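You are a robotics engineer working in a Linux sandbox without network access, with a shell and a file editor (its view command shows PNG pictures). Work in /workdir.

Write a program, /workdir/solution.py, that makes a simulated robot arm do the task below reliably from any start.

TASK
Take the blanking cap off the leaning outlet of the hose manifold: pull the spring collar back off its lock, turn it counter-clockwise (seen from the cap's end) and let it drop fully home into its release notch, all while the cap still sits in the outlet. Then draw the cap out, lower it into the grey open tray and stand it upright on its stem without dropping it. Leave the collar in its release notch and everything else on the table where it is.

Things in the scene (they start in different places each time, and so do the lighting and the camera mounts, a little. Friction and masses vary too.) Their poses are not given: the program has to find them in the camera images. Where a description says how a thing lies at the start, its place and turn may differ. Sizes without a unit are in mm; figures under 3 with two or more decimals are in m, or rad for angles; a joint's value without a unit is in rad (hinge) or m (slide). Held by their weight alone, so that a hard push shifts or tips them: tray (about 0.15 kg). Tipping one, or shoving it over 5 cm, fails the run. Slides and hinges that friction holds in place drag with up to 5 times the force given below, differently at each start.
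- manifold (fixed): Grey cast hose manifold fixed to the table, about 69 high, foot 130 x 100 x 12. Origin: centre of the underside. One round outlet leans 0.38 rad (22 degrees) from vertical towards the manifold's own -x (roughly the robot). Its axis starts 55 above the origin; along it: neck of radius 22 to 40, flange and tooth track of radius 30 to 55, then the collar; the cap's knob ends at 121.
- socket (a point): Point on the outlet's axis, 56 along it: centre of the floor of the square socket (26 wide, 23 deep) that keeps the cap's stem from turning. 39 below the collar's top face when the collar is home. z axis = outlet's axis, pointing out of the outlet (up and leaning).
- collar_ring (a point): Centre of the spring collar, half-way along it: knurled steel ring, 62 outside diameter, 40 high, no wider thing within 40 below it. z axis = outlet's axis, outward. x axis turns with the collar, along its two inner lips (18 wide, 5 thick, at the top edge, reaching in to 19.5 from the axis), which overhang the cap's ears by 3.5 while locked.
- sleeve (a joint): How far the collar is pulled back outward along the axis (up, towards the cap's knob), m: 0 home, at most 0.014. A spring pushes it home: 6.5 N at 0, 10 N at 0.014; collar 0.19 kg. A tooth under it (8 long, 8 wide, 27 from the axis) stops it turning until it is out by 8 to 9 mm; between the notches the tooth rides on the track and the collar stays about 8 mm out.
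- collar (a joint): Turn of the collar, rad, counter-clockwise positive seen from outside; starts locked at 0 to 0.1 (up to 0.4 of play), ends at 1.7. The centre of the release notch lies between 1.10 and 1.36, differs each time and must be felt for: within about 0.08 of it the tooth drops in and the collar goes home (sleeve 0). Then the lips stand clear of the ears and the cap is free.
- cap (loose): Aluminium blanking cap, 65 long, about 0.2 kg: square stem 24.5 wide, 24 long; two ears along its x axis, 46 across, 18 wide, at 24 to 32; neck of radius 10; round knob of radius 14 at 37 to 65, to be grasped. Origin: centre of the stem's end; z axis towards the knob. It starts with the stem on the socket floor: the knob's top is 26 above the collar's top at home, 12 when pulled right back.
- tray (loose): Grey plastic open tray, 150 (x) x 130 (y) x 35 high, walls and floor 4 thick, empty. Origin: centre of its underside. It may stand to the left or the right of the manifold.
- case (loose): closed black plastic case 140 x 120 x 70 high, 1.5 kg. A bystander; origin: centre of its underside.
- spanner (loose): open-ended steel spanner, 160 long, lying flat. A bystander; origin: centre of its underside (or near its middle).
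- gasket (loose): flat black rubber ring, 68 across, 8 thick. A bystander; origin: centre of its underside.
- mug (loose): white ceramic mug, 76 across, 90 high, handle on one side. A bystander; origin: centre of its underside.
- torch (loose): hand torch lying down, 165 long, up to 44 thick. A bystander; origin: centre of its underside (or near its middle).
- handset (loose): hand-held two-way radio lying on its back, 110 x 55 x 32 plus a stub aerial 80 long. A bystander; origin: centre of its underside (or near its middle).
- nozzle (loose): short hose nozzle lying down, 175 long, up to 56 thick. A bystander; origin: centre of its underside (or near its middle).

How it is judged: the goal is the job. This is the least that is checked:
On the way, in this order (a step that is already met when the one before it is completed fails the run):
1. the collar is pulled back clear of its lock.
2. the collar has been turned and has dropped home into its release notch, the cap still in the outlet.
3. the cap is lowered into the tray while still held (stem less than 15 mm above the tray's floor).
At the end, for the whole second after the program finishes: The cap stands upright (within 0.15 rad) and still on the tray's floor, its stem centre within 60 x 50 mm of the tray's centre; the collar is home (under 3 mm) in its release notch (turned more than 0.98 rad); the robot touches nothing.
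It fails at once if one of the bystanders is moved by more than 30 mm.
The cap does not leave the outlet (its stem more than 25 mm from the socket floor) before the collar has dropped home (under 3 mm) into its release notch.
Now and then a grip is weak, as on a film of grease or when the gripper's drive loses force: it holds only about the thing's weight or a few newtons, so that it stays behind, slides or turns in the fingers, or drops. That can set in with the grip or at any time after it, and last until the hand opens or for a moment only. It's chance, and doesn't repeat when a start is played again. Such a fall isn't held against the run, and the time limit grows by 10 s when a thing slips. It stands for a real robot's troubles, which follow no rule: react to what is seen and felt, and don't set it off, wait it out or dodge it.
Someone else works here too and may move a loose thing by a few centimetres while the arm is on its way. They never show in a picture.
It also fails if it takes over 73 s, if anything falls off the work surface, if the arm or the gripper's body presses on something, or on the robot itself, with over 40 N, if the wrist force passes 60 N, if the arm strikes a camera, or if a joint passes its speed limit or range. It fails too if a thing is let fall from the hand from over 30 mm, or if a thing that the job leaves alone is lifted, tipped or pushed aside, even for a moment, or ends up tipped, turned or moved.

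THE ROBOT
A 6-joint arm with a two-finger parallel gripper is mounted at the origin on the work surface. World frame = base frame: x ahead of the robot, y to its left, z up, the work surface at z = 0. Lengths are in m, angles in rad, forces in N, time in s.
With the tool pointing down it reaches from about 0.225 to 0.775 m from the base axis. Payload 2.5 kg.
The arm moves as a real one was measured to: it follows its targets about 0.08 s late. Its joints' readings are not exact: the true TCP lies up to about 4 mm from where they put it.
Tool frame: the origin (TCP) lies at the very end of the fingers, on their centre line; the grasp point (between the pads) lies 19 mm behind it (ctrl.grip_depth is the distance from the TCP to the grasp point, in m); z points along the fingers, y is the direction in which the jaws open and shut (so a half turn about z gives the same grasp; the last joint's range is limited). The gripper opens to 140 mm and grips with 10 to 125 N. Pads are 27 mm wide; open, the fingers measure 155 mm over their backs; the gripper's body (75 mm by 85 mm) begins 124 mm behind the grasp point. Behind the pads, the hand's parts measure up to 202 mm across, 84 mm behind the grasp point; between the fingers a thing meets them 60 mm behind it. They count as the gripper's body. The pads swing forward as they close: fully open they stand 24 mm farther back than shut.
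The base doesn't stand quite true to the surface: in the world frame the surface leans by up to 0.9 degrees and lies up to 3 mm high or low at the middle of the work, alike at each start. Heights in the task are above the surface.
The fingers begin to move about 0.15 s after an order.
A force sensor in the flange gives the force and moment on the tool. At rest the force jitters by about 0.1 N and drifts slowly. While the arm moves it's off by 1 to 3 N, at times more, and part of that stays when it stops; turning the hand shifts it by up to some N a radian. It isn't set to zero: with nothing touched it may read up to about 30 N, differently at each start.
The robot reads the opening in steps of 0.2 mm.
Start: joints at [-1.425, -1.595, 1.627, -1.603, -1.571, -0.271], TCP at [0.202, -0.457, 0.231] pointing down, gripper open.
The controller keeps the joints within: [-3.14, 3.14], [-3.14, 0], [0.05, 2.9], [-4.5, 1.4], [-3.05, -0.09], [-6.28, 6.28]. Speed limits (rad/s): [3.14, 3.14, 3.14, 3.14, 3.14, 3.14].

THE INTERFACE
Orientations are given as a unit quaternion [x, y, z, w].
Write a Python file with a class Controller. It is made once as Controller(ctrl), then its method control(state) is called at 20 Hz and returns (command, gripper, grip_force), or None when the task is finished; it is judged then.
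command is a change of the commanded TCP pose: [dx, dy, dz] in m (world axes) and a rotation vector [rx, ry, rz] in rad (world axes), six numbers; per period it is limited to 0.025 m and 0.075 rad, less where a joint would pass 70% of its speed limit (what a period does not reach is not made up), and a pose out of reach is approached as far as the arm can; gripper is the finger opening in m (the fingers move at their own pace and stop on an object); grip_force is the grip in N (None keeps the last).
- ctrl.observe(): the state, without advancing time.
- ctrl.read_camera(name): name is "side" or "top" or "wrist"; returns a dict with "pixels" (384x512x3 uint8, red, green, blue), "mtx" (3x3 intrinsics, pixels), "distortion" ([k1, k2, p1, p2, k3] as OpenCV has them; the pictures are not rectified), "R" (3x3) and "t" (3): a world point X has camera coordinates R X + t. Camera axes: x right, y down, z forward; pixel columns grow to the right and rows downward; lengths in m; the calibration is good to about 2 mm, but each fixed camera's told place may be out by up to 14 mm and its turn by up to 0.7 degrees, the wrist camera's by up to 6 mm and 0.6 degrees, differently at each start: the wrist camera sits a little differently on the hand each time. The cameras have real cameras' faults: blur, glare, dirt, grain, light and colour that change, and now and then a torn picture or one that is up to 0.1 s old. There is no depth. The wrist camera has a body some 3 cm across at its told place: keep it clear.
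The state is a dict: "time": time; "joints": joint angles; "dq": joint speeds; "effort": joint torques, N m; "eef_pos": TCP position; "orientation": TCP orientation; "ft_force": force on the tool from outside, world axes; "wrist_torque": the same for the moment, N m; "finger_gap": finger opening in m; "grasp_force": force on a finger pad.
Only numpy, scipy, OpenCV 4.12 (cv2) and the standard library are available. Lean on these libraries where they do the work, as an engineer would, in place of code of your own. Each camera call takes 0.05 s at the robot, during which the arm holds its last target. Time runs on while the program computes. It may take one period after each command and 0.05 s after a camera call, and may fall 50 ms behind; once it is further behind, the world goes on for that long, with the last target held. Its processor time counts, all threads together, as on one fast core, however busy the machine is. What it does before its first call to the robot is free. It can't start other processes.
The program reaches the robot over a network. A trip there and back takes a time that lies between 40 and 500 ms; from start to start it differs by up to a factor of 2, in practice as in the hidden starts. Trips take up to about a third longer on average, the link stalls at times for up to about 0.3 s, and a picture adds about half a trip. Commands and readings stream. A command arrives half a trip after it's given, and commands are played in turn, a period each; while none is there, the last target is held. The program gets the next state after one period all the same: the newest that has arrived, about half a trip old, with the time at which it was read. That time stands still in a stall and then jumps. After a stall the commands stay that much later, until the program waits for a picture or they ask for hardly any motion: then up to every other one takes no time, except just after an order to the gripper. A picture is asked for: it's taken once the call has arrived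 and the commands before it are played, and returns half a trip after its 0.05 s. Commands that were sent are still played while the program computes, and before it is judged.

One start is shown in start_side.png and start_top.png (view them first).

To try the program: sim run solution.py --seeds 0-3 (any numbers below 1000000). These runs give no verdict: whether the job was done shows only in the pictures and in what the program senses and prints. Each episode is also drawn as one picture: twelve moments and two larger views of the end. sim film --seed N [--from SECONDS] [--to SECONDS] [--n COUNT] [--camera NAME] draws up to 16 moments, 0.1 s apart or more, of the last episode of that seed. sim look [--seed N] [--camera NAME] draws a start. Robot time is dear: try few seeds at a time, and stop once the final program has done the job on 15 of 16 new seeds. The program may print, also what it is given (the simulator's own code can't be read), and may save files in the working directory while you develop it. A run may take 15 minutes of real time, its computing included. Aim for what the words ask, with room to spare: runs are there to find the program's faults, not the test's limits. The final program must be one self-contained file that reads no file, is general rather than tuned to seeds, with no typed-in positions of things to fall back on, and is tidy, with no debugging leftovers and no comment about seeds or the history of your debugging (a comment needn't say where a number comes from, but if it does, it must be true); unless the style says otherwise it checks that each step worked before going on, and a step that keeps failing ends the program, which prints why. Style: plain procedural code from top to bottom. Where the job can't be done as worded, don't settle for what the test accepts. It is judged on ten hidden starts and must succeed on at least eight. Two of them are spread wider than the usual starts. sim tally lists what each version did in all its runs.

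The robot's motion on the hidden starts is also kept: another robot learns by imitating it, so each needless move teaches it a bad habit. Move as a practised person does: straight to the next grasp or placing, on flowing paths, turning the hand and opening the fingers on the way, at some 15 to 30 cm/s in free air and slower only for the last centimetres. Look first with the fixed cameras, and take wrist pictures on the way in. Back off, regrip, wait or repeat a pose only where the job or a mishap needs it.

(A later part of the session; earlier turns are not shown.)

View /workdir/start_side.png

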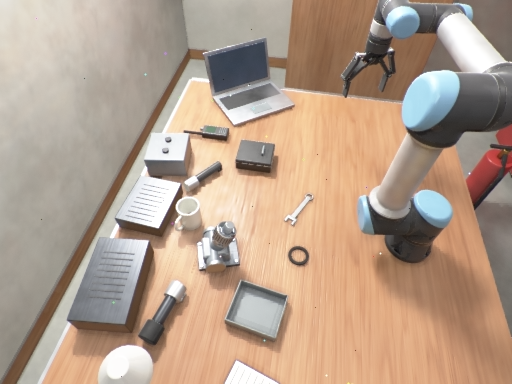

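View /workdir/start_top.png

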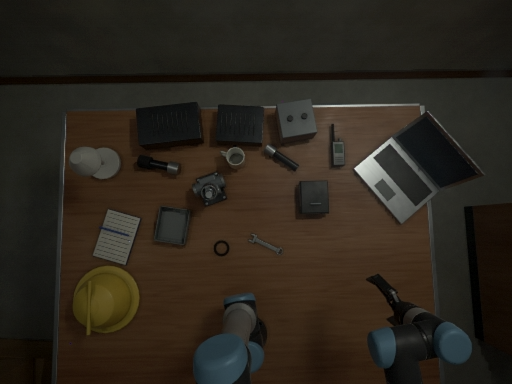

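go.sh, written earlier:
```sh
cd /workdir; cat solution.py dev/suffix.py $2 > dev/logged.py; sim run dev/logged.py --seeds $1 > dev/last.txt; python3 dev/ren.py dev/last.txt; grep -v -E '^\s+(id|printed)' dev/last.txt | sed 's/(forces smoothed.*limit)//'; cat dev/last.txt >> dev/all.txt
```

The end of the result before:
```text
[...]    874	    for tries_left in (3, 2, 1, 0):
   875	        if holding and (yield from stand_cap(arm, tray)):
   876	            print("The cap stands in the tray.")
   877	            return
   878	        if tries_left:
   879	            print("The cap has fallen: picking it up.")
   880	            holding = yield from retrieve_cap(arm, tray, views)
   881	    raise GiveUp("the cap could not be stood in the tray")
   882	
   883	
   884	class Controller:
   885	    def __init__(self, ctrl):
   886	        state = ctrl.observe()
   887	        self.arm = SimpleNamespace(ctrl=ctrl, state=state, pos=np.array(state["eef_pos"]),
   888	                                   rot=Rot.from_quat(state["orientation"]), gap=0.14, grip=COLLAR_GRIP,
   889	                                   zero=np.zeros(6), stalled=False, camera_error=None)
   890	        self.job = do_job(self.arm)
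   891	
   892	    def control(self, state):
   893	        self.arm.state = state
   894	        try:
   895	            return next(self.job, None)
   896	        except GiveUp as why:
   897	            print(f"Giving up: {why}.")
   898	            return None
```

```bash
cd /workdir && cat -n solution.py | sed -n 1,480p
```

```bash
cd /workdir && cat -n solution.py | sed -n 480,960p
```

```text
     1	"""Take the blanking cap off the hose manifold's outlet and stand it in the tray.
     2	
     3	Things are found by laying edge models of them over the camera pictures; the collar is worked by feel.
     4	The job is one generator, do_job(), that yields a command each period. Lengths are in m, angles in rad.
     5	"""
     6	from types import SimpleNamespace
     7	
     8	import cv2
     9	import numpy as np
    10	from scipy.interpolate import BPoly
    11	from scipy.optimize import minimize
    12	from scipy.spatial.transform import Rotation as Rot, Slerp
    13	
    14	cv2.setNumThreads(1)
    15	
    16	X, Y, Z = np.eye(3)
    17	REACH_X, REACH_Y = np.arange(0.25, 0.80, 0.007), np.arange(-0.55, 0.55, 0.007)     # where things are looked for
    18	PERIOD = 0.05
    19	FREE_SPEED = 0.28
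    20	ACCELERATION = 0.7
    21	TURN_ARM = 0.2          # a turn of the hand counts as a path of this radius
    22	
    23	# Places of the TCP along the outlet's axis.
    24	LEAN = 0.38
    25	AT_COLLAR = 0.064
    26	AT_KNOB = 0.102
    27	AT_LOOK = 0.160
    28	HOLD = AT_KNOB - 0.056   # from the end of the cap's stem to the TCP
    29	
    30	PULL = 0.0112           # clear of the lock, short of the sleeve's end stop
    31	TRACK = 0.008           # how far out the collar rides between the notches
    32	PAST_LOCK = 0.58        # turn that takes the tooth over the track
    33	NOTCH_LEAD = 0.16       # turn from where the tooth is felt to sink to the notch's centre
    34	FIRST_ROLL = 0.35       # so that the jaws end up opening in the plane of the lean
    35	TOUCH_GRIP = 14.0       # the fingers close gently and tighten once they touch
    36	COLLAR_GRIP = 40.0
    37	CAP_GRIP = 22.0
    38	WRIST_LEVER = 0.30      # force sensor to grasp point
    39	TRAY_FLOOR = 0.004
    40	HOVER = 0.14            # TCP height for the look at the tray
    41	SURVEY = 0.20           # and for the search for a fallen cap
    42	
    43	
    44	class GiveUp(Exception):
    45	    """A step keeps failing."""
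    46	
    47	
    48	# ---------------------------------------------------------------- shapes
    49	
    50	def unit(v):
    51	    return v / np.linalg.norm(v, axis=-1, keepdims=True)
    52	
    53	
    54	def turn_z(angle):
    55	    return Rot.from_rotvec(angle * Z)
    56	
    57	
    58	def grid(xs, ys):
    59	    x, y = np.meshgrid(xs, ys, indexing="ij")
    60	    return np.stack([x, y, 0 * x], -1).reshape(-1, 3)
    61	
    62	
    63	def line(a, b):
    64	    """Rows of point and tangent, about 4 mm apart, along a straight edge."""
    65	    a, b = np.array(a, float), np.array(b, float)
    66	    n = max(2, round(np.linalg.norm(b - a) / 0.004))
    67	    u = (np.arange(n)[:, None] + 0.5) / n
    68	    return np.hstack([a + u * (b - a), np.tile(unit(b - a), (n, 1))])
    69	
    70	
    71	def rectangle(half_x, half_y, z):
    72	    c = [(-half_x, -half_y, z), (half_x, -half_y, z), (half_x, half_y, z), (-half_x, half_y, z)]
    73	    return np.vstack([line(c[i - 1], c[i]) for i in range(4)])
    74	
    75	
    76	def circle(centre, axis, radius):
    77	    u = unit(np.cross(axis, [0.6, 0.7, 0.1]))
    78	    v = np.cross(axis, u)
    79	    a = np.linspace(0, 2 * np.pi, max(12, round(radius * 1800)), endpoint=False)[:, None]
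    80	    return np.hstack([centre + radius * (np.cos(a) * u + np.sin(a) * v), np.cos(a) * v - np.sin(a) * u])
    81	
    82	
    83	def on_outlet(along):
    84	    return 0.055 * Z + along * OUTLET_AXIS
    85	
    86	
    87	def resting(roll, rise, height):
    88	    """A way the cap rests: rolled about its axis, which rises towards x by an angle, with its middle at a height."""
    89	    turn = Rot.from_rotvec((np.pi / 2 - rise) * Y) * turn_z(roll)
    90	    return SimpleNamespace(turn=turn, stem=height * Z - turn.apply(0.032 * Z))
    91	
    92	
    93	def pad_outline(side):
    94	    """Outline of a fully open pad as the wrist camera sees it, in the tool frame."""
    95	    inner, outer, tip, half = side * 0.0707, side * 0.0765, -0.024, 0.013
    96	    c = [(half, outer, tip - 0.05), (half, outer, tip), (half, inner, tip), (-half, inner, tip),
    97	         (-half, inner, tip - 0.035)]
    98	    return np.vstack([line(a, b) for a, b in zip(c, c[1:])])
    99	
   100	
   101	# A shape has edges, and solids that hide them: boxes (two corners) and rods (start, axis, length, radius).
   102	# To tell it from other things, its "pale" points must be lighter than its "dark" ones by "contrast" (log ratio);
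   103	# a shortfall counts against a place, up to "penalty".
   104	OUTLET_AXIS = np.array([-np.sin(LEAN), 0.0, np.cos(LEAN)])
   105	PIPE = np.array([0.012, 0.0, 0.040])
   106	MANIFOLD = {
   107	    "edges": np.vstack(
   108	        [rectangle(0.0645, 0.0495, 0.010), line((0.046, -0.032, 0.055), (0.046, 0.032, 0.055))]
   109	        + [circle(on_outlet(along), OUTLET_AXIS, radius)
   110	           for along, radius in ((0.055, 0.0305), (0.095, 0.0305), (0.095, 0.0265), (0.1205, 0.0135))]
   111	        + [circle(PIPE + y * Y, Y, 0.029) for y in (-0.067, -0.057, 0.057, 0.067)]
   112	        + [circle(np.array([x, y, 0.017]), Z, 0.006) for x in (-0.055, 0.055) for y in (-0.040, 0.040)]),
   113	    "boxes": [((-0.065, -0.050, 0), (0.065, 0.050, 0.010)), ((-0.032, -0.034, 0), (0.046, 0.034, 0.055))],
   114	    "rods": [(PIPE - 0.057 * Y, Y, 0.114, 0.025), (PIPE - 0.067 * Y, Y, 0.010, 0.029),
   115	             (PIPE + 0.057 * Y, Y, 0.010, 0.029), (on_outlet(0), OUTLET_AXIS, 0.055, 0.022),
   116	             (on_outlet(0.055), OUTLET_AXIS, 0.040, 0.031), (on_outlet(0.095), OUTLET_AXIS, 0.0255, 0.014)],
   117	    "pale": np.vstack([line((0.03, -0.03, 0.055), (0.03, 0.03, 0.055)),
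   118	                       line((0.012, -0.06, 0.062), (0.012, 0.06, 0.062))]),
   119	    "dark": np.vstack([line((x, -0.028, 0.012), (x, 0.028, 0.012)) for x in (-0.058, 0.058)]),
   120	    "contrast": 0.2, "penalty": 0.05,
   121	    "yaws": np.arange(-1.35, 1.36, 0.15),
   122	}
   123	TRAY = {
   124	    "edges": np.vstack([rectangle(0.075, 0.065, 0.035), rectangle(0.071, 0.061, 0.035),
   125	                        rectangle(0.075, 0.065, 0.0), rectangle(0.071, 0.061, TRAY_FLOOR)]),
   126	    "boxes": [((-0.075, -0.065, 0), (0.075, 0.065, TRAY_FLOOR)),
   127	              ((-0.075, -0.065, 0), (-0.071, 0.065, 0.035)), ((0.071, -0.065, 0), (0.075, 0.065, 0.035)),
   128	              ((-0.075, -0.065, 0), (0.075, -0.061, 0.035)), ((-0.075, 0.061, 0), (0.075, 0.065, 0.035))],
   129	    "rods": [],
   130	    "pale": rectangle(0.035, 0.025, 0.015),
   131	    "dark": rectangle(0.11, 0.11, 0.0)[::4],
   132	    "contrast": 0.0, "penalty": 0.6,
   133	    "yaws": np.arange(-0.75, 0.76, 0.125),
   134	}
   135	PADS = {"edges": np.vstack([pad_outline(1), pad_outline(-1)]), "boxes": [], "rods": []}
   136	
   137	# The loose cap is known by its outline. It is made of convex parts, and rests in one of these ways.
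   138	CAP_PARTS = [np.vstack([rectangle(half_x, half_y, z)[:, :3] for z in span])
   139	             for half_x, half_y, span in ((0.01225, 0.01225, (0, 0.024)), (0.023, 0.009, (0.024, 0.032)))]
   140	CAP_PARTS += [np.vstack([circle(z * Z, Z, radius)[:, :3] for z in span])
   141	              for radius, span in ((0.017, (0.024, 0.032)), (0.010, (0.032, 0.037)), (0.014, (0.037, 0.065)))]
   142	STANDING = resting(0.0, np.pi / 2, 0.032)
   143	LYING = [resting(np.pi / 2, 0.0, 0.014), resting(0.0, -0.25, 0.023)]
   144	
   145	
   146	def hidden(points, eye, shape):
   147	    """Which of the points the shape's solids hide from the eye."""
   148	    skin = 0.0005
   149	    rays = eye - points + 1e-9
   150	    out = np.zeros(len(points), bool)
   151	    for lo, hi in shape["boxes"]:
   152	        a, b = (np.array(lo) + skin - points) / rays, (np.array(hi) - skin - points) / rays
   153	        out |= np.maximum(np.minimum(a, b).max(1), 0) < np.maximum(a, b).min(1)
   154	    for start, axis, length, radius in shape["rods"]:
   155	        p0, d0 = (points - start) @ axis, rays @ axis
   156	        p, d = points - start - p0[:, None] * axis, rays - d0[:, None] * axis
   157	        dd, pd = (d * d).sum(1), (p * d).sum(1)
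   158	        root = np.sqrt(np.maximum(pd ** 2 - dd * ((p * p).sum(1) - (radius - skin) ** 2), 0))
   159	        a, b = (skin - p0) / d0, (length - skin - p0) / d0
   160	        enter = np.maximum(np.maximum(np.minimum(a, b), (-pd - root) / dd), 0)
   161	        out |= enter < np.minimum(np.maximum(a, b), (-pd + root) / dd)
   162	    return out
   163	
   164	
   165	def visible_edges(view, shape, place, yaw):
   166	    """The shape's edges and the outlines of its rods, as far as the camera sees them, in the shape's frame."""
   167	    eye = turn_z(-yaw).apply(view["eye"] - place)
   168	    edges = [shape["edges"]]
   169	    for start, axis, length, radius in shape["rods"]:
   170	        side = radius * unit(np.cross(axis, eye - start))
   171	        edges += [line(start + s * side, start + s * side + length * axis) for s in (-1, 1)]
   172	    edges = np.vstack(edges)
   173	    across = np.linalg.norm(np.cross(edges[:, 3:], unit(eye - edges[:, :3])), axis=1) > 0.2
   174	    return edges[across & ~hidden(edges[:, :3], eye, shape)]
   175	
   176	
   177	# ---------------------------------------------------------------- seeing
   178	
   179	def make_view(picture, R, t):
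   180	    """Rectify a picture and work out its tone, its warmth, and the strength and direction of its edges."""
   181	    K = np.array(picture["mtx"], float)
   182	    image = cv2.undistort(np.ascontiguousarray(picture["pixels"]), K, np.array(picture["distortion"], float))
   183	    light = cv2.GaussianBlur(np.log(image.astype(np.float32) + 25), (0, 0), 0.7)
   184	    gx = cv2.Scharr(light, -1, 1, 0, scale=1 / 32)
   185	    gy = cv2.Scharr(light, -1, 0, 1, scale=1 / 32)
   186	    ones = np.ones((1, 3), np.float32)
   187	    xx, yy, xy = (cv2.transform(v, ones) for v in (gx * gx, gy * gy, gx * gy))
   188	    size = np.sqrt(xx + yy) + 1e-6
   189	    knee = 0.05 + 2 * np.median(size[::4, ::4])
   190	    sharp = cv2.merge([xx - yy, 2 * xy]) / (size * (size + knee))[..., None]
   191	    smooth = cv2.GaussianBlur(light, (0, 0), 1.2)
   192	    tone, warmth = cv2.transform(smooth, ones / 3), smooth[..., 0] - smooth[..., 2]
   193	    return {"KR": K @ R, "Kt": K @ t, "eye": -R.T @ t, "focal": K[0, 0],
   194	            "tone": tone, "warmth": warmth, "paleness": tone - 2 * warmth,
   195	            "sharp": sharp, "soft": cv2.GaussianBlur(sharp, (0, 0), 1.2)}
   196	
   197	
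   198	def project(view, points):
   199	    q = points @ view["KR"].T + view["Kt"]
   200	    return q[..., :2] / q[..., 2:]
   201	
   202	
   203	def pixel_size(view, place):
   204	    return np.linalg.norm(view["eye"] - place) / view["focal"]
   205	
   206	
   207	def sample(view, field, points, places):
   208	    """A field of the view at the points, shifted to each of the places: one row per place."""
   209	    a, b = np.float32(points @ view["KR"].T), np.float32(places @ view["KR"].T + view["Kt"])
   210	    u, v, w = (b[:, None, i] + a[:, i] for i in range(3))
   211	    return cv2.remap(view[field], u / w, v / w, cv2.INTER_LINEAR, borderMode=cv2.BORDER_REPLICATE)
   212	
   213	
   214	def edge_match(view, field, edges, yaw, places):
   215	    """How well the edges lie on the picture's edges (about 0 to 1), for each of the places."""
   216	    turn = turn_z(yaw).as_matrix().T
   217	    points, tangents = edges[:, :3] @ turn, edges[:, 3:] @ turn
   218	    middle = points + places.mean(0)
   219	    du, dv = unit(project(view, middle + 0.001 * tangents) - project(view, middle)).T
   220	    wanted = np.float32(np.stack([dv * dv - du * du, -2 * du * dv], 1))
   221	    return sample(view, field, points, places).reshape(len(places), -1) @ wanted.ravel() / len(edges)
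   222	
   223	
   224	def fit_pose(view, shape, place, yaw, free_height):
   225	    """Refine a shape's place and yaw in one view; returns them with the quality of the match."""
   226	    steps = np.diag([1, 1, 2, 20.0])[[0, 1, 2, 3] if free_height else [0, 1, 3]] * pixel_size(view, place)
   227	    simplex = np.vstack([np.zeros(len(steps)), np.eye(len(steps))])
   228	    pose, height = np.r_[place, yaw], place[2]
   229	
   230	    def cost(x, field, edges, start):
   231	        p = start + x @ steps
   232	        return ((p[2] - height) / 0.1) ** 2 - edge_match(view, field, edges, p[3], p[None, :3])[0]
   233	
   234	    for field in ("soft", "sharp"):
   235	        best = minimize(cost, simplex[0], (field, visible_edges(view, shape, pose[:3], pose[3]), pose),
   236	                        "Nelder-Mead", options={"initial_simplex": simplex, "xatol": 0.1, "fatol": 1e-3, "maxfev": 120})
   237	        pose = pose + best.x @ steps
   238	    return pose[:3], pose[3], -best.fun
   239	
   240	
   241	def search_near(view, shape, place, yaw, reach, yaw_reach, free_height=True):
   242	    """Find a shape near its expected pose in a wrist view: place, yaw and quality."""
   243	    step = 2 * pixel_size(view, place)
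   244	    offsets = np.arange(-reach, reach + step / 2, step)
   245	    places = place + grid(offsets, offsets)
   246	    edges = visible_edges(view, shape, place, yaw)[::2]
   247	    yaws = yaw + np.linspace(-yaw_reach, yaw_reach, 1 + round(yaw_reach / 0.025))
   248	    scores = np.array([edge_match(view, "soft", edges, y, places) for y in yaws])
   249	    k, i = np.unravel_index(scores.argmax(), scores.shape)
   250	    return fit_pose(view, shape, places[i], yaws[k], free_height)
   251	
   252	
   253	def greyness(view, patch, places):
   254	    """How grey the patch is at each of the places: 0 like the table, 1 like the greyest things on it."""
   255	    table, neutral = np.percentile(sample(view, "warmth", patch, grid(REACH_X[::3], REACH_Y[::3])).mean(1), [65, 2])
   256	    return (table - sample(view, "warmth", patch, places).mean(1)) / (table - neutral + 1e-6)
   257	
   258	
   259	def score_places(view, shape, places):
   260	    """How much each place looks like the shape, by its edges, greyness and contrast: one row per yaw."""
   261	    patch = grid(np.linspace(-0.04, 0.04, 4), np.linspace(-0.035, 0.035, 4)) + 0.03 * Z
   262	    grey = np.clip(greyness(view, patch, places), 0, 0.7)
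   263	    keep = np.flatnonzero(grey >= min(0.4, grey.max()))
   264	    score = np.zeros((len(shape["yaws"]), len(places)), np.float32)
   265	    for k, yaw in enumerate(shape["yaws"]):
   266	        edges = visible_edges(view, shape, places.mean(0), yaw)[::3]
   267	        pale, dark = (sample(view, "tone", turn_z(yaw).apply(shape[part][::3, :3]), places[keep]).mean(1)
   268	                      for part in ("pale", "dark"))
   269	        score[k, keep] = (edge_match(view, "soft", edges, yaw, places[keep]) + 0.3 * (grey[keep] - 0.7)
   270	                          + 0.7 * np.clip(pale - dark - shape["contrast"], -shape["penalty"], 0))
   271	    return np.maximum(score, 0)
   272	
   273	
   274	def search_table(views, shape):
   275	    """Find a shape anywhere within reach in the fixed cameras' views: the likeliest places and yaws, best first."""
   276	    places = grid(REACH_X, REACH_Y)
   277	    scores = [score_places(view, shape, places) for view in views]
   278	    # The cameras' told places are a little out, so their best matches need only lie near each other.
   279	    total = np.mean([[cv2.dilate(row.reshape(len(REACH_X), -1), np.ones((7, 7))).ravel() for row in score]
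   280	                     for score in scores], 0)
   281	    found, floor = [], 0.5 * total.max()
   282	    while len(found) < 3 and total.max() > floor:
   283	        k, i = np.unravel_index(total.argmax(), total.shape)
   284	        distance = np.abs(places - places[i]).max(1)
   285	        fits = [fit_pose(view, shape, places[np.where(distance < 0.025, score[k], -1).argmax()], shape["yaws"][k], False)
   286	                for view, score in zip(views, scores)]
   287	        qualities = np.maximum([fit[2] for fit in fits], 0.01)
   288	        place, yaw = (np.average([fit[n] for fit in fits], 0, qualities ** 2) for n in (0, 1))
   289	        found.append((place, yaw, total[k, i] + 0.5 * qualities.mean()))
   290	        total[:, distance < 0.09] = 0
   291	    return sorted(found, key=lambda f: -f[2])
   292	
   293	
   294	def cap_outline(view, rest, place, yaw):
   295	    """Pairs of points just inside and just outside the cap's outline, as offsets from its place."""
   296	    cell, level, eye = 0.0005, 0.02, view["eye"] - place
   297	    mask = np.zeros((300, 300), np.uint8)
   298	    for part in CAP_PARTS:
   299	        rays = turn_z(yaw).apply(rest.turn.apply(part) + rest.stem) - eye
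   300	        flat = eye[:2] + rays[:, :2] * (level - eye[2]) / rays[:, 2:]
   301	        cv2.fillConvexPoly(mask, cv2.convexHull(np.int32(np.round(flat / cell + 150))), 1)
   302	    ring = max(cv2.findContours(mask, cv2.RETR_EXTERNAL, cv2.CHAIN_APPROX_NONE)[0], key=len)[:, 0]
   303	    dx, dy = unit(np.roll(ring, -4, 0) - np.roll(ring, 4, 0)).T
   304	    some = np.arange(48) * len(ring) // 48
   305	    points = np.c_[(ring - 150) * cell, np.full(len(ring), level)][some]
   306	    outward = np.c_[-dy, dx, 0 * dx][some] * 1.8 * pixel_size(view, place)
   307	    return points - outward, points + outward
   308	
   309	
   310	def match_cap(view, rest, place, yaws, reach, step):
   311	    """The place and yaw, near a place, at which the cap's outline is paler inside than outside all round."""
   312	    offsets = np.arange(-reach, reach + 1e-9, step * pixel_size(view, place))
   313	    places = place + grid(offsets, offsets)
   314	    wood = np.percentile(view["warmth"][::8, ::8], 70)
   315	    found = []
   316	    for yaw in yaws:
   317	        outline = cap_outline(view, rest, place, yaw)
   318	        inside, outside = (sample(view, "paleness", points, places) for points in outline)
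   319	        wooden = np.clip(sample(view, "warmth", 0.8 * outline[0][::3] + 0.004 * Z, places) - wood + 0.3, 0, 0.5).mean(1)
   320	        sectors = ((inside - outside) / (np.abs(inside - outside) + 0.1)).reshape(-1, 8, 6).mean(2)
   321	        score = np.sort(sectors, 1)[:, :5].mean(1) - wooden
   322	        found.append(SimpleNamespace(place=places[score.argmax()], yaw=yaw, quality=score.max(), rest=rest))
   323	    return sorted(found, key=lambda cap: -cap.quality)
   324	
   325	
   326	def search_cap(view, rests, place, reach):
   327	    """The best match for the cap within reach of a place in a wrist view."""
   328	    rough = [cap for rest in rests for cap in match_cap(view, rest, place, np.arange(0, 6.28, 0.26), reach, 2.2)[:3]]
   329	    fine = [match_cap(view, rest, cap.place, cap.yaw + np.arange(-0.18, 0.19, 0.06), 0.005, 0.7)[0]
   330	            for cap in rough for rest in rests]
   331	    return max(fine, key=lambda cap: cap.quality)
   332	
   333	
   334	def cap_stands(view, place):
   335	    """Whether the cap is seen standing at this place: by its outline or, if that is faint, by the rim of its knob."""
   336	    standing = match_cap(view, STANDING, place, np.arange(0, np.pi, 0.13), 0.007, 0.7)[0].quality
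   337	    if standing > 0.5:
   338	        return True
   339	    offsets = np.arange(-0.006, 0.0061, 0.0007)
   340	    knob = edge_match(view, "sharp", circle(0.0645 * Z, Z, 0.014), 0.0, place + grid(offsets, offsets)).max()
   341	    return knob > 0.22 and search_cap(view, LYING, place, 0.05).quality < 0.58
   342	
   343	
   344	def fixed_views(arm):
   345	    pictures = [arm.ctrl.read_camera(name) for name in ("top", "side")]
   346	    return [make_view(p, np.array(p["R"]), np.array(p["t"])) for p in pictures]
   347	
   348	
   349	def wrist_picture(arm):
   350	    arm.stalled = False
   351	    return arm.ctrl.read_camera("wrist")
   352	
   353	
   354	def wrist_view(arm):
   355	    picture = wrist_picture(arm)
   356	    turn, shift = arm.camera_error
   357	    return make_view(picture, turn @ picture["R"], turn @ picture["t"] + shift)
   358	
   359	
   360	def calibrate_wrist_camera(arm):
   361	    """Work out how the wrist camera really sits on the hand from where it sees the open pads."""
   362	    for _ in range(3):
   363	        picture = wrist_picture(arm)
   364	        R, t = picture["R"] @ arm.rot.as_matrix(), picture["R"] @ arm.pos + picture["t"]
   365	        place, yaw, quality = search_near(make_view(picture, R, t), PADS, np.zeros(3), 0.0, 0.011, 0.0)
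   366	        if quality > 0.4:
   367	            turn = R @ turn_z(yaw).as_matrix() @ R.T
   368	            return turn, t + R @ place - turn @ t
   369	    raise GiveUp("the wrist camera does not see the pads")
   370	
   371	
   372	# ---------------------------------------------------------------- moving and feeling
   373	
   374	def tick(arm, pos=None, rot=None):
   375	    """Spend one period, commanding the given pose or holding the last."""
   376	    pos = arm.pos if pos is None else pos
   377	    rot = arm.rot if rot is None else rot
   378	    command = np.r_[pos - arm.pos, (rot * arm.rot.inv()).as_rotvec()]
   379	    arm.pos, arm.rot = pos, rot
   380	    before = arm.state["time"]
   381	    yield command, arm.gap, arm.grip
   382	    arm.stalled |= arm.state["time"] <= before
   383	
   384	
   385	def careful_tick(arm, pos=None, rot=None):
   386	    """A tick for work in contact. After a stall of the link the commands run late; waiting for a picture cures that."""
   387	    yield from tick(arm, pos, rot)
   388	    while arm.stalled:
   389	        wrist_picture(arm)
   390	        yield from tick(arm)
   391	
   392	
   393	def settle(arm, tolerance=0.0005):
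   394	    """Wait for the arm to catch up with its commands."""
   395	    for _ in range(30):
   396	        if np.linalg.norm(arm.state["eef_pos"] - arm.pos) < tolerance:
   397	            return
   398	        yield from tick(arm)
   399	    raise GiveUp("the arm does not reach its target")
   400	
   401	
   402	def wrench(arm):
   403	    return np.r_[arm.state["ft_force"], arm.state["wrist_torque"]]
   404	
   405	
   406	def glide(arm, points, rot, speed=FREE_SPEED, start_speed=0.0, end_speed=0.0, turning=(0.0, 0.85), stop=None):
   407	    """Follow the Bezier curve from here through the control points, turning to rot over the given share of it.
   408	
   409	    Returns False if stop() cut it short."""
   410	    curve = BPoly(np.array([arm.pos, *points])[:, None], [0, 1])(np.linspace(0, 1, 200))
   411	    steps = np.linalg.norm(np.diff(curve, axis=0), axis=1) + 1e-8
   412	    share = np.clip((np.r_[0, np.cumsum(steps)] / steps.sum() - turning[0]) / (turning[1] - turning[0]), 0, 1)
   413	    share = share * share * (3 - 2 * share)
   414	    steps = np.hypot(steps, TURN_ARM * (rot * arm.rot.inv()).magnitude() * np.diff(share))
   415	    run = np.r_[0, np.cumsum(steps)]
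   416	    pace = np.minimum(speed, np.sqrt(np.minimum(start_speed ** 2 + 2 * ACCELERATION * run,
   417	                                                end_speed ** 2 + 2 * ACCELERATION * (run[-1] - run))))
   418	    times = np.r_[0, np.cumsum(2 * steps / (pace[1:] + pace[:-1]))]
   419	    turn = Slerp([0, 1], Rot.concatenate([arm.rot, rot]))
   420	    for t in np.linspace(0, times[-1], 1 + int(np.ceil(times[-1] / PERIOD)))[1:]:
   421	        yield from tick(arm, np.array([np.interp(t, times, c) for c in curve.T]), turn(np.interp(t, times, share)))
   422	        if stop and stop():
   423	            return False
   424	    return True
   425	
   426	
   427	def open_fingers(arm, gap):
   428	    """Let go, and wait until the pads are clear."""
   429	    clear = min(arm.state["finger_gap"] + 0.005, gap - 0.002)
   430	    arm.gap = gap
   431	    for _ in range(40):
   432	        if arm.state["finger_gap"] > clear:
   433	            return
   434	        yield from tick(arm)
   435	    raise GiveUp("the fingers do not open")
   436	
   437	
   438	def close_fingers(arm, width, grip):
   439	    """Close on a thing of this width, zeroing the force sensor just before they touch. True if it is there."""
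   440	    arm.gap, arm.grip = width - 0.02, TOUCH_GRIP
   441	    readings, gaps = [wrench(arm)], []
   442	    for _ in range(40):
   443	        yield from careful_tick(arm)
   444	        gaps.append(arm.state["finger_gap"])
   445	        if gaps[-1] > width + 0.008:
   446	            readings.append(wrench(arm))
   447	        elif arm.state["grasp_force"] > 0.7 * TOUCH_GRIP or (len(gaps) > 5 and np.ptp(gaps[-4:]) < 0.0005):
   448	            break
   449	    arm.zero, arm.grip = np.mean(readings[-3:], 0), grip
   450	    return abs(gaps[-1] - width) < 0.008
   451	
   452	
   453	# ---------------------------------------------------------------- the outlet
   454	
   455	def make_outlet(place, yaw):
   456	    """The outlet's frame, and where the hand is in it: along the axis and rolled about it."""
   457	    frame = turn_z(yaw) * Rot.from_rotvec(-LEAN * Y)
   458	    return SimpleNamespace(start=place + on_outlet(0), axis=frame.apply(Z), frame=frame, along=AT_LOOK, roll=FIRST_ROLL)
   459	
   460	
   461	def outlet_point(outlet, along):
   462	    return outlet.start + along * outlet.axis
   463	
   464	
   465	def outlet_hand(outlet):
   466	    return outlet.frame * turn_z(outlet.roll) * Rot.from_rotvec(np.pi * X)
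   467	
   468	
   469	def push(arm, outlet):
   470	    """Outward force on the hand: positive when it presses, negative when it carries the spring."""
   471	    return (wrench(arm) - arm.zero)[:3] @ outlet.axis
   472	
   473	
   474	def twist(arm, outlet):
   475	    """Counter-clockwise moment on the hand."""
   476	    return (wrench(arm) - arm.zero)[3:] @ outlet.axis
   477	
   478	
   479	def felt_along(arm, outlet):
   480	    return (arm.state["eef_pos"] - outlet.start) @ outlet.axis
```

```text
   480	    return (arm.state["eef_pos"] - outlet.start) @ outlet.axis
   481	
   482	
   483	def felt_roll(arm, outlet):
   484	    return outlet.roll + (Rot.from_quat(arm.state["orientation"]) * arm.rot.inv()).as_rotvec() @ outlet.axis
   485	
   486	
   487	def nudge(arm, outlet, out=0.0, roll=0.0):
   488	    """One step along and about the axis, giving way sideways so that the hand finds the true axis."""
   489	    sideways = np.cross(outlet.axis, (wrench(arm) - arm.zero)[3:]) / WRIST_LEVER
   490	    outlet.start = outlet.start + np.clip(2.2e-5 * sideways, -0.0005, 0.0005)
   491	    # The sensor's moment creeps as the hand turns; only a change faster than that is a real twist.
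   492	    arm.zero[3:] += outlet.axis * np.clip(twist(arm, outlet), -2 * abs(roll), 2 * abs(roll))
   493	    outlet.along += out
   494	    outlet.roll += roll
   495	    yield from careful_tick(arm, outlet_point(outlet, outlet.along), outlet_hand(outlet))
   496	
   497	
   498	def slide_to(arm, outlet, along, speed=0.15):
   499	    """Move the open hand onto the axis and along it, stopping if it bumps into something."""
   500	    outlet.along = along
   501	    end = outlet_point(outlet, along)
   502	    level = outlet_point(outlet, 0.75 * ((arm.pos - outlet.start) @ outlet.axis) + 0.25 * along)
   503	    arm.zero = wrench(arm)
   504	    if not (yield from glide(arm, [level, level, end], outlet_hand(outlet), speed,
   505	                             stop=lambda: np.linalg.norm((wrench(arm) - arm.zero)[:3]) > 18)):
   506	        raise GiveUp("the hand bumped into something at the outlet")
   507	
   508	
   509	def find_outlet(arm, candidates):
   510	    """Go to the outlet seen by the fixed cameras and measure it with the wrist camera."""
   511	    arm.gap = 0.09
   512	    for place, yaw, _ in candidates:
   513	        outlet = make_outlet(place, yaw)
   514	        yield from glide(arm, [outlet_point(outlet, AT_LOOK + 0.07), outlet_point(outlet, AT_LOOK)], outlet_hand(outlet))
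   515	        yield from settle(arm, 0.001)
   516	        for reach in (0.025, 0.04, 0.04):
   517	            seen, seen_yaw, quality = search_near(wrist_view(arm), MANIFOLD, place, yaw, reach, 0.15)
   518	            if quality > 0.2 and abs(seen[2]) < 0.015:
   519	                return make_outlet(seen, seen_yaw)
   520	    raise GiveUp("the manifold was not found")
   521	
   522	
   523	# ---------------------------------------------------------------- the collar
   524	
   525	def slack(arm):
   526	    return arm.state["grasp_force"] < 0.3 * arm.grip
   527	
   528	
   529	def pull_collar(arm, outlet, step):
   530	    """Pull the collar back. Returns where it began to move, and "out", "slipped", or "on track" if it stops early."""
   531	    start, seat = outlet.along, None
   532	    while seat is None:
   533	        yield from nudge(arm, outlet, min(step, 0.0008))
   534	        if push(arm, outlet) < -6:
   535	            seat = felt_along(arm, outlet)
   536	        elif outlet.along > start + 0.01:
   537	            return start, "slipped"
   538	    while outlet.along < seat + PULL - 1e-9:
   539	        yield from nudge(arm, outlet, min(step, seat + PULL - outlet.along))
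   540	        if push(arm, outlet) < -18:
   541	            return seat, "on track"
   542	    return seat, "out" if push(arm, outlet) < -6 else "slipped"
   543	
   544	
   545	def ease_in(arm, outlet, along):
   546	    """Move back in along the axis as far as this, slowing at the end, unless something is in the way."""
   547	    while outlet.along > along + 1e-9 and push(arm, outlet) < 8:
   548	        yield from nudge(arm, outlet, -min(0.001, 0.0002 + 0.3 * (outlet.along - along), outlet.along - along))
   549	
   550	
   551	def turn_past_lock(arm, outlet):
   552	    """Turn the pulled collar until its tooth is over the track. False if it slips or catches."""
   553	    start, lightest = outlet.roll, push(arm, outlet) + 5
   554	    for i in range(1, 100):
   555	        turned = outlet.roll - start
   556	        if turned >= PAST_LOCK:
   557	            return True
   558	        step = min(0.012 * i, 0.045, 0.015 + 0.25 * (PAST_LOCK - turned))
   559	        yield from nudge(arm, outlet, -0.0003 if turned > 0.4 else 0.0, step)
   560	        if push(arm, outlet) > lightest or twist(arm, outlet) < -0.8:
   561	            return False
   562	
   563	
   564	def feel_for_notch(arm, outlet, track, carried, way):
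   565	    """Rest the tooth on the track and turn (way = 1 or -1) until the spring's load comes back onto the hand.
   566	
   567	    carried is the push while the hand bears that load. Returns "notch", "end stop" or "slipped"."""
   568	    start = outlet.roll
   569	    while push(arm, outlet) < carried + 7:
   570	        if outlet.along < track - 0.002:
   571	            return "notch"
   572	        yield from nudge(arm, outlet, -0.0002, way * 0.008 * (abs(outlet.roll - start) < 0.07))
   573	    while abs(outlet.roll - start) < 1.15 and outlet.along > track - 0.002 and not slack(arm):
   574	        yield from nudge(arm, outlet, 9e-6 * (push(arm, outlet) - carried - 15), way * 0.02)
   575	        if push(arm, outlet) < carried + 5:
   576	            return "notch"
   577	        if way * twist(arm, outlet) < -0.9:
   578	            return "end stop"
   579	    return "slipped"
   580	
   581	
   582	def lower_into_notch(arm, outlet, carried, way):
   583	    """Turn on to the notch's centre while the collar sinks. True if it goes the whole way and meets its seat."""
   584	    top = felt_along(arm, outlet)
   585	    centre = felt_roll(arm, outlet) + way * NOTCH_LEAD
   586	    for _ in range(45):
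   587	        load, moment, sunk = push(arm, outlet) - carried, twist(arm, outlet), top - outlet.along
   588	        if load > 14 and top - felt_along(arm, outlet) > TRACK - 0.002:
   589	            return True
   590	        if sunk > TRACK + 0.0035 or slack(arm):
   591	            return False
   592	        if abs(moment) > 0.35:
   593	            centre = outlet.roll + np.clip(0.015 * moment, -0.015, 0.015)
   594	        if sunk > TRACK - 0.0015 or abs(centre - outlet.roll) > 0.03:
   595	            step = 0.0002
   596	        else:
   597	            step = 0.0007
   598	        yield from nudge(arm, outlet, -step * np.clip((18 - load) / 8, -1, 1), np.clip(centre - outlet.roll, -0.02, 0.02))
   599	    return False
   600	
   601	
   602	def work_collar(arm, outlet, known):
   603	    """One try with the collar in the hand. Returns what went wrong, if anything; known carries over to the next try."""
   604	    seat, pulled = yield from pull_collar(arm, outlet, 0.00025 if known.turned else 0.001)
   605	    if pulled == "slipped":
   606	        return "the collar slipped while it was pulled"
   607	    if pulled == "on track":
   608	        yield from ease_in(arm, outlet, seat + 0.001)
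   609	        track = seat
   610	    elif known.past_lock:
   611	        # It was home and not in its lock: it had already dropped into the notch, so put it back there.
   612	        yield from ease_in(arm, outlet, seat)
   613	        return None
   614	    else:
   615	        known.turned = True
   616	        if not (yield from turn_past_lock(arm, outlet)):
   617	            return "the collar slipped or caught while it was turned"
   618	        track = seat + TRACK
   619	    carried, known.past_lock = push(arm, outlet), True
   620	    felt = yield from feel_for_notch(arm, outlet, track, carried, known.way)
   621	    if felt == "end stop":
   622	        known.way = -1
   623	        return "the collar reached its end stop"
   624	    if felt == "slipped":
   625	        return "the collar slipped on its track"
   626	    if not (yield from lower_into_notch(arm, outlet, carried, known.way)):
   627	        return "the collar was not felt to go home"
   628	    return None
   629	
   630	
   631	def release_collar(arm, outlet):
   632	    known = SimpleNamespace(turned=False, past_lock=False, way=1)
   633	    for _ in range(5):
   634	        outlet.roll = min(outlet.roll, FIRST_ROLL + 1.2) if known.past_lock else FIRST_ROLL
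   635	        yield from slide_to(arm, outlet, AT_COLLAR)
   636	        trouble = "the fingers missed the collar"
   637	        if (yield from close_fingers(arm, 0.060, COLLAR_GRIP)):
   638	            trouble = yield from work_collar(arm, outlet, known)
   639	        yield from open_fingers(arm, 0.076)
   640	        if trouble is None:
   641	            print("The collar is home in its release notch.")
   642	            return
   643	        print(f"Gripping again: {trouble}.")
   644	    raise GiveUp(trouble)
   645	
   646	
   647	# ---------------------------------------------------------------- the cap
   648	
   649	def holds_cap(arm):
   650	    return arm.state["finger_gap"] > 0.02
   651	
   652	
   653	def draw_cap(arm, outlet, raised):
   654	    """Grasp the knob and draw the cap out. Returns "drawn", "raised", "locked" or "slipped"."""
   655	    grasp = AT_KNOB + raised
   656	    yield from slide_to(arm, outlet, grasp)
   657	    if not (yield from close_fingers(arm, 0.027, CAP_GRIP)):
   658	        return "raised" if holds_cap(arm) else "slipped"
   659	    step = 0.0
   660	    while outlet.along < AT_KNOB + 0.048:
   661	        step = min(step + 0.0005, 0.002 if outlet.along < grasp + 0.018 else 0.005)
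   662	        yield from nudge(arm, outlet, step)
   663	        if not holds_cap(arm):
   664	            return "slipped"
   665	        locked = push(arm, outlet) < -9
   666	        sagging = outlet.along > grasp + 0.012 and arm.state["grasp_force"] < 0.6 * CAP_GRIP
   667	        if locked or sagging:
   668	            yield from ease_in(arm, outlet, grasp + 0.001)
   669	            return "locked" if locked else "slipped"
   670	    return "drawn"
   671	
   672	
   673	def hand_down(yaw):
   674	    return turn_z(yaw) * Rot.from_rotvec(np.pi * X)
   675	
   676	
   677	def turn_between(a, b):
   678	    return Rot.align_vectors(b, a)[0]
   679	
   680	
   681	def measure_tray(view, tray, reach, yaw_reach, good):
   682	    """Update the tray's pose from a wrist view, as it may have been moved. False if it matches less well than this."""
   683	    place, yaw, quality = search_near(view, TRAY, tray.place, tray.yaw, reach, yaw_reach, free_height=False)
   684	    if quality > good:
   685	        tray.place, tray.yaw = place, yaw
   686	    return quality > good
   687	
   688	
   689	def carry_to_tray(arm, tray, away, rot, start_speed=0.0):
   690	    """Carry the cap off in the direction `away` and over the tray. False if it is lost on the way."""
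   691	    hover = np.r_[tray.place[:2], HOVER]
   692	    if not (yield from glide(arm, [arm.pos + away, hover + 0.07 * Z, hover], rot, start_speed=start_speed,
   693	                             turning=(0.1, 0.9), stop=lambda: not holds_cap(arm))):
   694	        return False
   695	    yield from settle(arm, 0.002)
   696	    searches = ((0.06, 0.2, 0.27), (0.10, 0.5, 0.2), (0.10, 0.8, 0.2))
   697	    if not any(measure_tray(wrist_view(arm), tray, *search) for search in searches):
   698	        raise GiveUp("the tray is not under the hand")
   699	    return holds_cap(arm)
   700	
   701	
   702	def fetch_cap(arm, outlet, tray):
   703	    """Bring the cap from the outlet to above the tray. False if it falls outside the outlet."""
   704	    raised = 0.0
   705	    for _ in range(5):
   706	        outcome = yield from draw_cap(arm, outlet, raised)
   707	        if outcome == "drawn":
   708	            upright = turn_between(outlet.axis, Z) * arm.rot
   709	            if (yield from carry_to_tray(arm, tray, 0.07 * outlet.axis, upright, start_speed=0.1)):
   710	                return True
   711	            if np.linalg.norm(np.cross(arm.state["eef_pos"] - outlet.start, outlet.axis)) > 0.025:
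   712	                return False
   713	            outcome = "slipped"
   714	        print("Gripping again: " + {"slipped": "the cap slipped in the outlet.", "locked": "the cap is held back.",
   715	                                    "raised": "the cap sits on the socket's rim."}[outcome])
   716	        raised = 0.023 if outcome == "raised" else 0.0
   717	        yield from open_fingers(arm, 0.076 if outcome == "locked" else 0.056)
   718	        if outcome == "locked":
   719	            yield from settle(arm)
   720	            yield from release_collar(arm, outlet)
   721	    raise GiveUp("the cap does not come out of the outlet")
   722	
   723	
   724	def descend(arm, goal, rot, beyond, margin=0.02, speed=0.06):
   725	    """Go down to the goal, slowly at the last, and at most `beyond` past it. Stops at a touch, and tells of it."""
   726	    loads = [arm.state["ft_force"][2]]
   727	
   728	    def touched(threshold):
   729	        loads.append(arm.state["ft_force"][2])
   730	        return loads[-1] - np.median(loads[-9:-1]) > threshold
   731	
   732	    above = goal + margin * Z
   733	    over = 0.3 * above + 0.7 * np.r_[goal[:2], arm.pos[2]]
   734	    touch = not (yield from glide(arm, [over, above], rot, 0.2, end_speed=speed, stop=lambda: touched(12)))
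   735	    while not touch and arm.pos[2] > goal[2] - beyond:
   736	        step = np.clip(0.25 * (arm.pos[2] - goal[2] - 0.003), 0.0004, speed * PERIOD)
   737	        yield from careful_tick(arm, arm.pos - step * Z)
   738	        touch = touched(5)
   739	    if touch:
   740	        yield from tick(arm, np.r_[arm.pos[:2], arm.state["eef_pos"][2]])
   741	    return touch
   742	
   743	
   744	def stand_cap(arm, tray):
   745	    """Set the upright cap down in the middle of the tray and let go. True if it is then seen standing there."""
   746	    floor = tray.place + TRAY_FLOOR * Z
   747	    yield from descend(arm, floor + HOLD * Z, arm.rot, 0.008)
   748	    held = holds_cap(arm)
   749	    yield from open_fingers(arm, 0.05)
   750	    yield from glide(arm, [arm.pos + 0.07 * Z], turn_between(arm.rot.apply(Z), -Z) * arm.rot, turning=(0.5, 1.0))
   751	    yield from settle(arm, 0.002)
   752	    return held and any(cap_stands(wrist_view(arm), floor) for _ in range(2))
   753	
   754	
   755	# ---------------------------------------------------------------- a fallen cap
   756	
   757	def beyond_wall(tray, points):
   758	    """How far points lie outside the middle of the tray's wall; negative inside it."""
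   759	    return (np.abs(turn_z(-tray.yaw).apply(points - tray.place)[..., :2]) - (0.073, 0.063)).max(-1)
   760	
   761	
   762	def in_tray(tray, place):
   763	    return beyond_wall(tray, place) < 0
   764	
   765	
   766	def finger_room(tray, point, yaw):
   767	    """The gap between the tray's wall and fingers that straddle a point of the cap."""
   768	    prints = grid(np.linspace(-0.0135, 0.0135, 8), [-0.026, -0.0225, -0.019, 0.019, 0.0225, 0.026])
   769	    offsets = beyond_wall(tray, point + turn_z(yaw).apply(prints))
   770	    return (offsets.min() if beyond_wall(tray, point) > 0 else -offsets.max()) - 0.002
   771	
   772	
   773	def was_bare(views, place):
   774	    """Whether the fixed cameras saw bare table at this place at the start."""
   775	    patch = circle(0.02 * Z, Z, 0.008)[:, :3]
   776	    return min(greyness(view, patch, place[None])[0] for view in views) < 0.35
   777	
   778	
   779	def find_fallen_cap(arm, tray, start_views):
   780	    """Look for the cap under the hand; unless it is plain to see there, also at the tray and further around."""
   781	    fall = np.r_[arm.state["eef_pos"][:2], tray.place[2]]
   782	    arm.gap = 0.14
   783	    seen = []
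   784	    for spot in (fall, tray.place, fall + 0.14 * X, fall - 0.1 * X):
   785	        yield from glide(arm, [np.r_[arm.pos[:2], max(arm.pos[2], SURVEY)], spot - 0.04 * X + SURVEY * Z], hand_down(0))
   786	        yield from settle(arm)
   787	        view = wrist_view(arm)
   788	        measure_tray(view, tray, 0.05, 0.2, 0.3)
   789	        cap = search_cap(view, LYING, spot, 0.17)
   790	        standing = search_cap(view, [STANDING], tray.place, 0.06)
   791	        if standing.quality > cap.quality + 0.05:
   792	            cap = standing
   793	        if beyond_wall(tray, cap.place) > 0.04 and not was_bare(start_views, cap.place):
   794	            continue
   795	        if in_tray(tray, cap.place):
   796	            cap.place[2] += TRAY_FLOOR
   797	            cap.quality += 0.15     # it stands out less on the tray's grey floor
   798	        if cap.quality > 0.64:
   799	            return cap
   800	        if cap.quality > (0.5 if in_tray(tray, cap.place) else 0.6):
   801	            seen.append(cap)
   802	    if not seen:
   803	        raise GiveUp("the fallen cap was not found")
   804	    return max(seen, key=lambda cap: cap.quality)
   805	
   806	
   807	def grasp_from_above(arm, point, yaw, gap, speed):
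   808	    """Grasp the cap at a point, with the jaws across the yaw. If that fails, the hand is raised again."""
   809	    arm.gap = gap
   810	    if (yield from descend(arm, point, hand_down((yaw + np.pi / 2) % np.pi - np.pi / 2), 0.0, 0.045, speed)):
   811	        yield from tick(arm, arm.pos + 0.002 * Z)
   812	    if arm.pos[2] < point[2] + 0.008 and (yield from close_fingers(arm, 0.027, COLLAR_GRIP)):
   813	        return True
   814	    yield from open_fingers(arm, gap)
   815	    yield from glide(arm, [arm.pos + 0.06 * Z], arm.rot)
   816	    return False
   817	
   818	
   819	def retrieve_cap(arm, tray, start_views):
   820	    """Pick the fallen cap up and bring it upright above the tray. False if it is lost again."""
   821	    cap = yield from find_fallen_cap(arm, tray, start_views)
   822	    lift = (0.06 if in_tray(tray, cap.place) else 0.25) * Z
   823	    if cap.rest is STANDING:
   824	        return ((yield from grasp_from_above(arm, cap.place + HOLD * Z, 0.0, 0.05, 0.06))
   825	                and (yield from carry_to_tray(arm, tray, lift, arm.rot)))
   826	
   827	    # Take it by the knob, or by the stem if the tray's wall leaves more room there.
   828	    heading = turn_z(cap.yaw).apply(X)
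   829	    grasps = [(hold, cap.place + (hold - 0.032) * heading + shift * np.cross(Z, heading) + 0.005 * Z)
   830	              for hold in (0.052, 0.007) for shift in (0.0, -0.003, 0.003)]
   831	    rooms = [min(finger_room(tray, point, cap.yaw), 0.006) for _, point in grasps]
   832	    hold, point = grasps[np.argmax(rooms)]
   833	    if not (yield from grasp_from_above(arm, point, cap.yaw, 0.038, 0.05 if max(rooms) == 0.006 else 0.012)):
   834	        return False
   835	    if (arm.state["finger_gap"] < 0.025) != (hold < 0.024):     # the stem is thinner: it lies the other way round
   836	        heading, hold = -heading, 0.065 - hold
   837	
   838	    # Lay it in the middle of the tray with its knob towards the robot: there the hand has room to lean.
   839	    height, knobward = arm.pos[2] - cap.place[2], turn_z(tray.yaw).apply(-X)
   840	    swing = turn_z(np.arctan2(np.cross(heading, knobward)[2], heading @ knobward))
   841	    if not (yield from carry_to_tray(arm, tray, lift, swing * arm.rot)):
   842	        return False
   843	    grasp = tray.place + TRAY_FLOOR * Z
   844	    yield from descend(arm, grasp + (hold - HOLD) * knobward + height * Z, arm.rot, 0.004)
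   845	    yield from open_fingers(arm, 0.07)
   846	
   847	    # Grasp the knob with the hand leaning half-way between it and the vertical: half a turn then stands it up.
   848	    lean = turn_between(Z, unit(Z + knobward)) * arm.rot
   849	    grasp[2] = arm.pos[2] - height + 0.014
   850	    yield from glide(arm, [(arm.pos + grasp) / 2 + 0.015 * Z, grasp], lean, 0.2)
   851	    if not (yield from close_fingers(arm, 0.027, COLLAR_GRIP)):
   852	        yield from open_fingers(arm, 0.07)
   853	        return False
   854	    half_turn = Rot.from_rotvec(-np.copysign(3.14, arm.state["joints"][5]) * Z)
   855	    return (yield from glide(arm, [arm.pos + 0.09 * Z], arm.rot * half_turn, turning=(0.35, 1.0),
   856	                             stop=lambda: not holds_cap(arm)))
   857	
   858	
   859	# ---------------------------------------------------------------- the job
   860	
   861	def do_job(arm):
   862	    views = fixed_views(arm)
   863	    arm.camera_error = calibrate_wrist_camera(arm)
   864	    manifolds, trays = search_table(views, MANIFOLD), search_table(views, TRAY)
   865	    if not trays:
   866	        raise GiveUp("the tray was not found")
   867	
   868	    outlet = yield from find_outlet(arm, manifolds)
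   869	    surface = (outlet.start - on_outlet(0))[2]
   870	    tray = SimpleNamespace(place=trays[0][0] + surface * Z, yaw=trays[0][1])
   871	    yield from release_collar(arm, outlet)
   872	
   873	    holding = yield from fetch_cap(arm, outlet, tray)
   874	    for tries_left in (3, 2, 1, 0):
   875	        if holding and (yield from stand_cap(arm, tray)):
   876	            print("The cap stands in the tray.")
   877	            return
   878	        if tries_left:
   879	            print("The cap has fallen: picking it up.")
   880	            holding = yield from retrieve_cap(arm, tray, views)
   881	    raise GiveUp("the cap could not be stood in the tray")
   882	
   883	
   884	class Controller:
   885	    def __init__(self, ctrl):
   886	        state = ctrl.observe()
   887	        self.arm = SimpleNamespace(ctrl=ctrl, state=state, pos=np.array(state["eef_pos"]),
   888	                                   rot=Rot.from_quat(state["orientation"]), gap=0.14, grip=COLLAR_GRIP,
   889	                                   zero=np.zeros(6), stalled=False, camera_error=None)
   890	        self.job = do_job(self.arm)
   891	
   892	    def control(self, state):
   893	        self.arm.state = state
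   894	        try:
   895	            return next(self.job, None)
   896	        except GiveUp as why:
   897	            print(f"Giving up: {why}.")
   898	            return None
```

```bash
cd /workdir && cp solution.py dev/before_tidy.py && python3 - <<'E'
s=open('solution.py').read()
def rep(a,b):
    global s
    assert s.count(a)==1,(a,s.count(a))
    s=s.replace(a,b)
rep('''TURN_ARM = 0.2          # a turn of the hand counts as a path of this radius

# Places of the TCP along the outlet's axis.
LEAN = 0.38
''','''TURN_ARM = 0.2          # a turn of the hand counts as a path of this radius
LEAN = 0.38             # of the outlet, from the vertical

# Places of the TCP along the outlet's axis.
''')
rep("HOLD = AT_KNOB - 0.056   # from","HOLD = AT_KNOB - 0.056  # from")
rep('''        fits = [fit_pose(view, shape, places[np.where(distance < 0.025, score[k], -1).argmax()], shape["yaws"][k], False)
                for view, score in zip(views, scores)]
''','''        peaks = [places[np.where(distance < 0.025, score[k], -1).argmax()] for score in scores]
        fits = [fit_pose(view, shape, peak, shape["yaws"][k], False) for view, peak in zip(views, peaks)]
''')
rep('''"""The place and yaw, near a place, at which the cap's outline is paler inside than outside all round."""''',
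    '''"""For each yaw, where near a place the cap's outline is palest inside against outside all round: best first."""''')
rep('''def slide_to(arm, outlet, along, speed=0.15):''','''def slide_to(arm, outlet, along):''')
rep('''outlet_hand(outlet), speed,
''','''outlet_hand(outlet), 0.15,
''')
rep('''        yield from glide(arm, [outlet_point(outlet, AT_LOOK + 0.07), outlet_point(outlet, AT_LOOK)], outlet_hand(outlet))
''','''        look = outlet_point(outlet, AT_LOOK)
        yield from glide(arm, [look + 0.07 * outlet.axis, look], outlet_hand(outlet))
''')
rep('''    start, lightest = outlet.roll, push(arm, outlet) + 5
    for i in range(1, 100):
        turned = outlet.roll - start
        if turned >= PAST_LOCK:
            return True
        step = min(0.012 * i, 0.045, 0.015 + 0.25 * (PAST_LOCK - turned))
        yield from nudge(arm, outlet, -0.0003 if turned > 0.4 else 0.0, step)
        if push(arm, outlet) > lightest or twist(arm, outlet) < -0.8:
            return False
''','''    lightest, turned, step = push(arm, outlet) + 5, 0.0, 0.0
    while turned < PAST_LOCK:
        step = min(step + 0.012, 0.045, 0.015 + 0.25 * (PAST_LOCK - turned))
        yield from nudge(arm, outlet, -0.0003 if turned > 0.4 else 0.0, step)
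        turned += step
        if push(arm, outlet) > lightest or twist(arm, outlet) < -0.8:
            return False
    return True
''')
rep('''        if sunk > TRACK - 0.0015 or abs(centre - outlet.roll) > 0.03:
            step = 0.0002
        else:
            step = 0.0007
        yield from nudge(arm, outlet, -step * np.clip((18 - load) / 8, -1, 1), np.clip(centre - outlet.roll, -0.02, 0.02))
''','''        to_turn = centre - outlet.roll
        step = 0.0002 if sunk > TRACK - 0.0015 or abs(to_turn) > 0.03 else 0.0007
        yield from nudge(arm, outlet, -step * np.clip((18 - load) / 8, -1, 1), np.clip(to_turn, -0.02, 0.02))
''')
rep('''def release_collar(arm, outlet):
''','''def release_collar(arm, outlet):
    """Bring the collar from its lock into its release notch, gripping it again after a mishap."""
''')
rep('''def do_job(arm):
    views = fixed_views(arm)
    arm.camera_error = calibrate_wrist_camera(arm)
    manifolds, trays = search_table(views, MANIFOLD), search_table(views, TRAY)
    if not trays:
        raise GiveUp("the tray was not found")

''','''def survey_table(arm):
    """The fixed cameras' views, and the likeliest places in them of the manifold and of the tray."""
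    for _ in range(3):
        views = fixed_views(arm)
        manifolds, trays = search_table(views, MANIFOLD), search_table(views, TRAY)
        if manifolds and trays:
            return views, manifolds, trays
    raise GiveUp("the fixed cameras do not show the manifold and the tray")


def do_job(arm):
    arm.camera_error = calibrate_wrist_camera(arm)
    views, manifolds, trays = survey_table(arm)

''')
open('solution.py','w').write(s)
E
awk 'length>120{print FILENAME": "FNR}' solution.py; python3 -m pyflakes solution.py; cat dev/go.sh; sed -n 1,200p dev/sumr.py; ls dev
```

```text
cd /workdir; cat solution.py dev/suffix.py $2 > dev/logged.py; sim run dev/logged.py --seeds $1 > dev/last.txt; python3 dev/ren.py dev/last.txt; grep -v -E '^\s+(id|printed)' dev/last.txt | sed 's/(forces smoothed.*limit)//'; cat dev/last.txt >> dev/all.txt
import pickle,sys,numpy as np,cv2
from scipy.spatial.transform import Rotation as Rot
ims=[]
for s in map(int,sys.argv[1:]):
    log,pics,fits,ce=pickle.load(open(f'data/run_{s}.pkl','rb'))
    W=[p for n,p,i in pics if n=='wrist']
    ims.append(np.hstack([cv2.putText(np.ascontiguousarray(p['pixels'][60:330,150:420,::-1]),str(s),(5,20),0,.6,(0,255,0),2) for p in (W[1],W[-2],W[-1])]))
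    T=lambda t:[l for l in log if l['tag']==t]
    try:
        c=T('close_fingers')[0];R0=Rot.from_quat(c['cr']);rel=lambda l:R0.inv().apply(l['eef_pos']-c['cp'])*[1000,1000,-1000]
        ro=lambda l:-(R0.inv()*Rot.from_quat(l['orientation'])).as_rotvec()[2]
        f=T('feel_for_notch');lo=T('lower_into_notch');sd=T('set_down')
        print(s,'track %.1f'%rel(f[len(f)//2])[2],'home %.1f'%rel(lo[-1])[2],'roll %.2f'%ro(lo[-1]),'lat',np.round(rel(lo[-1])[:2],1),'maxMz %.2f'%max(abs(Rot.from_quat(l['orientation']).inv().apply(l['wrist_torque']-l['zero'][3:])[2]) for l in lo),
          'touch z %.1f'%(sd[-1]['eef_pos'][2]*1000),'tray z %.1f man z %.1f'%(fits[-1][3][0][2]*1000,fits[1][3][0][2]*1000),np.round(sd[-1]['eef_pos'][:2],2),'ticks',len(f),len(lo),len(sd))
    except Exception as e: print(s,repr(e))
if len(ims)%2: ims.append(ims[0]*0)
cv2.imwrite('dev/m.png',np.vstack([np.hstack(ims[k:k+2]) for k in range(0,len(ims),2)]))
all.txt
ba.py
before_tidy.py
ctl0.py
drop.py
drop0.py
f.py
fault.py
geo.txt
go.sh
lag.py
last.txt
log0.txt
logged.py
m.png
m_side.png
m_top.png
ov.py
ov2.py
p2.py
probe0.py
probe1.py
ren.py
ren0.py
show.py
suffix.py
sumr.py
t1.py
t10.py
t11.py
t2.py
t3.py
t4.py
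t5.py
t6.py
t7.py
t8.py
t9.py
vis.py
```

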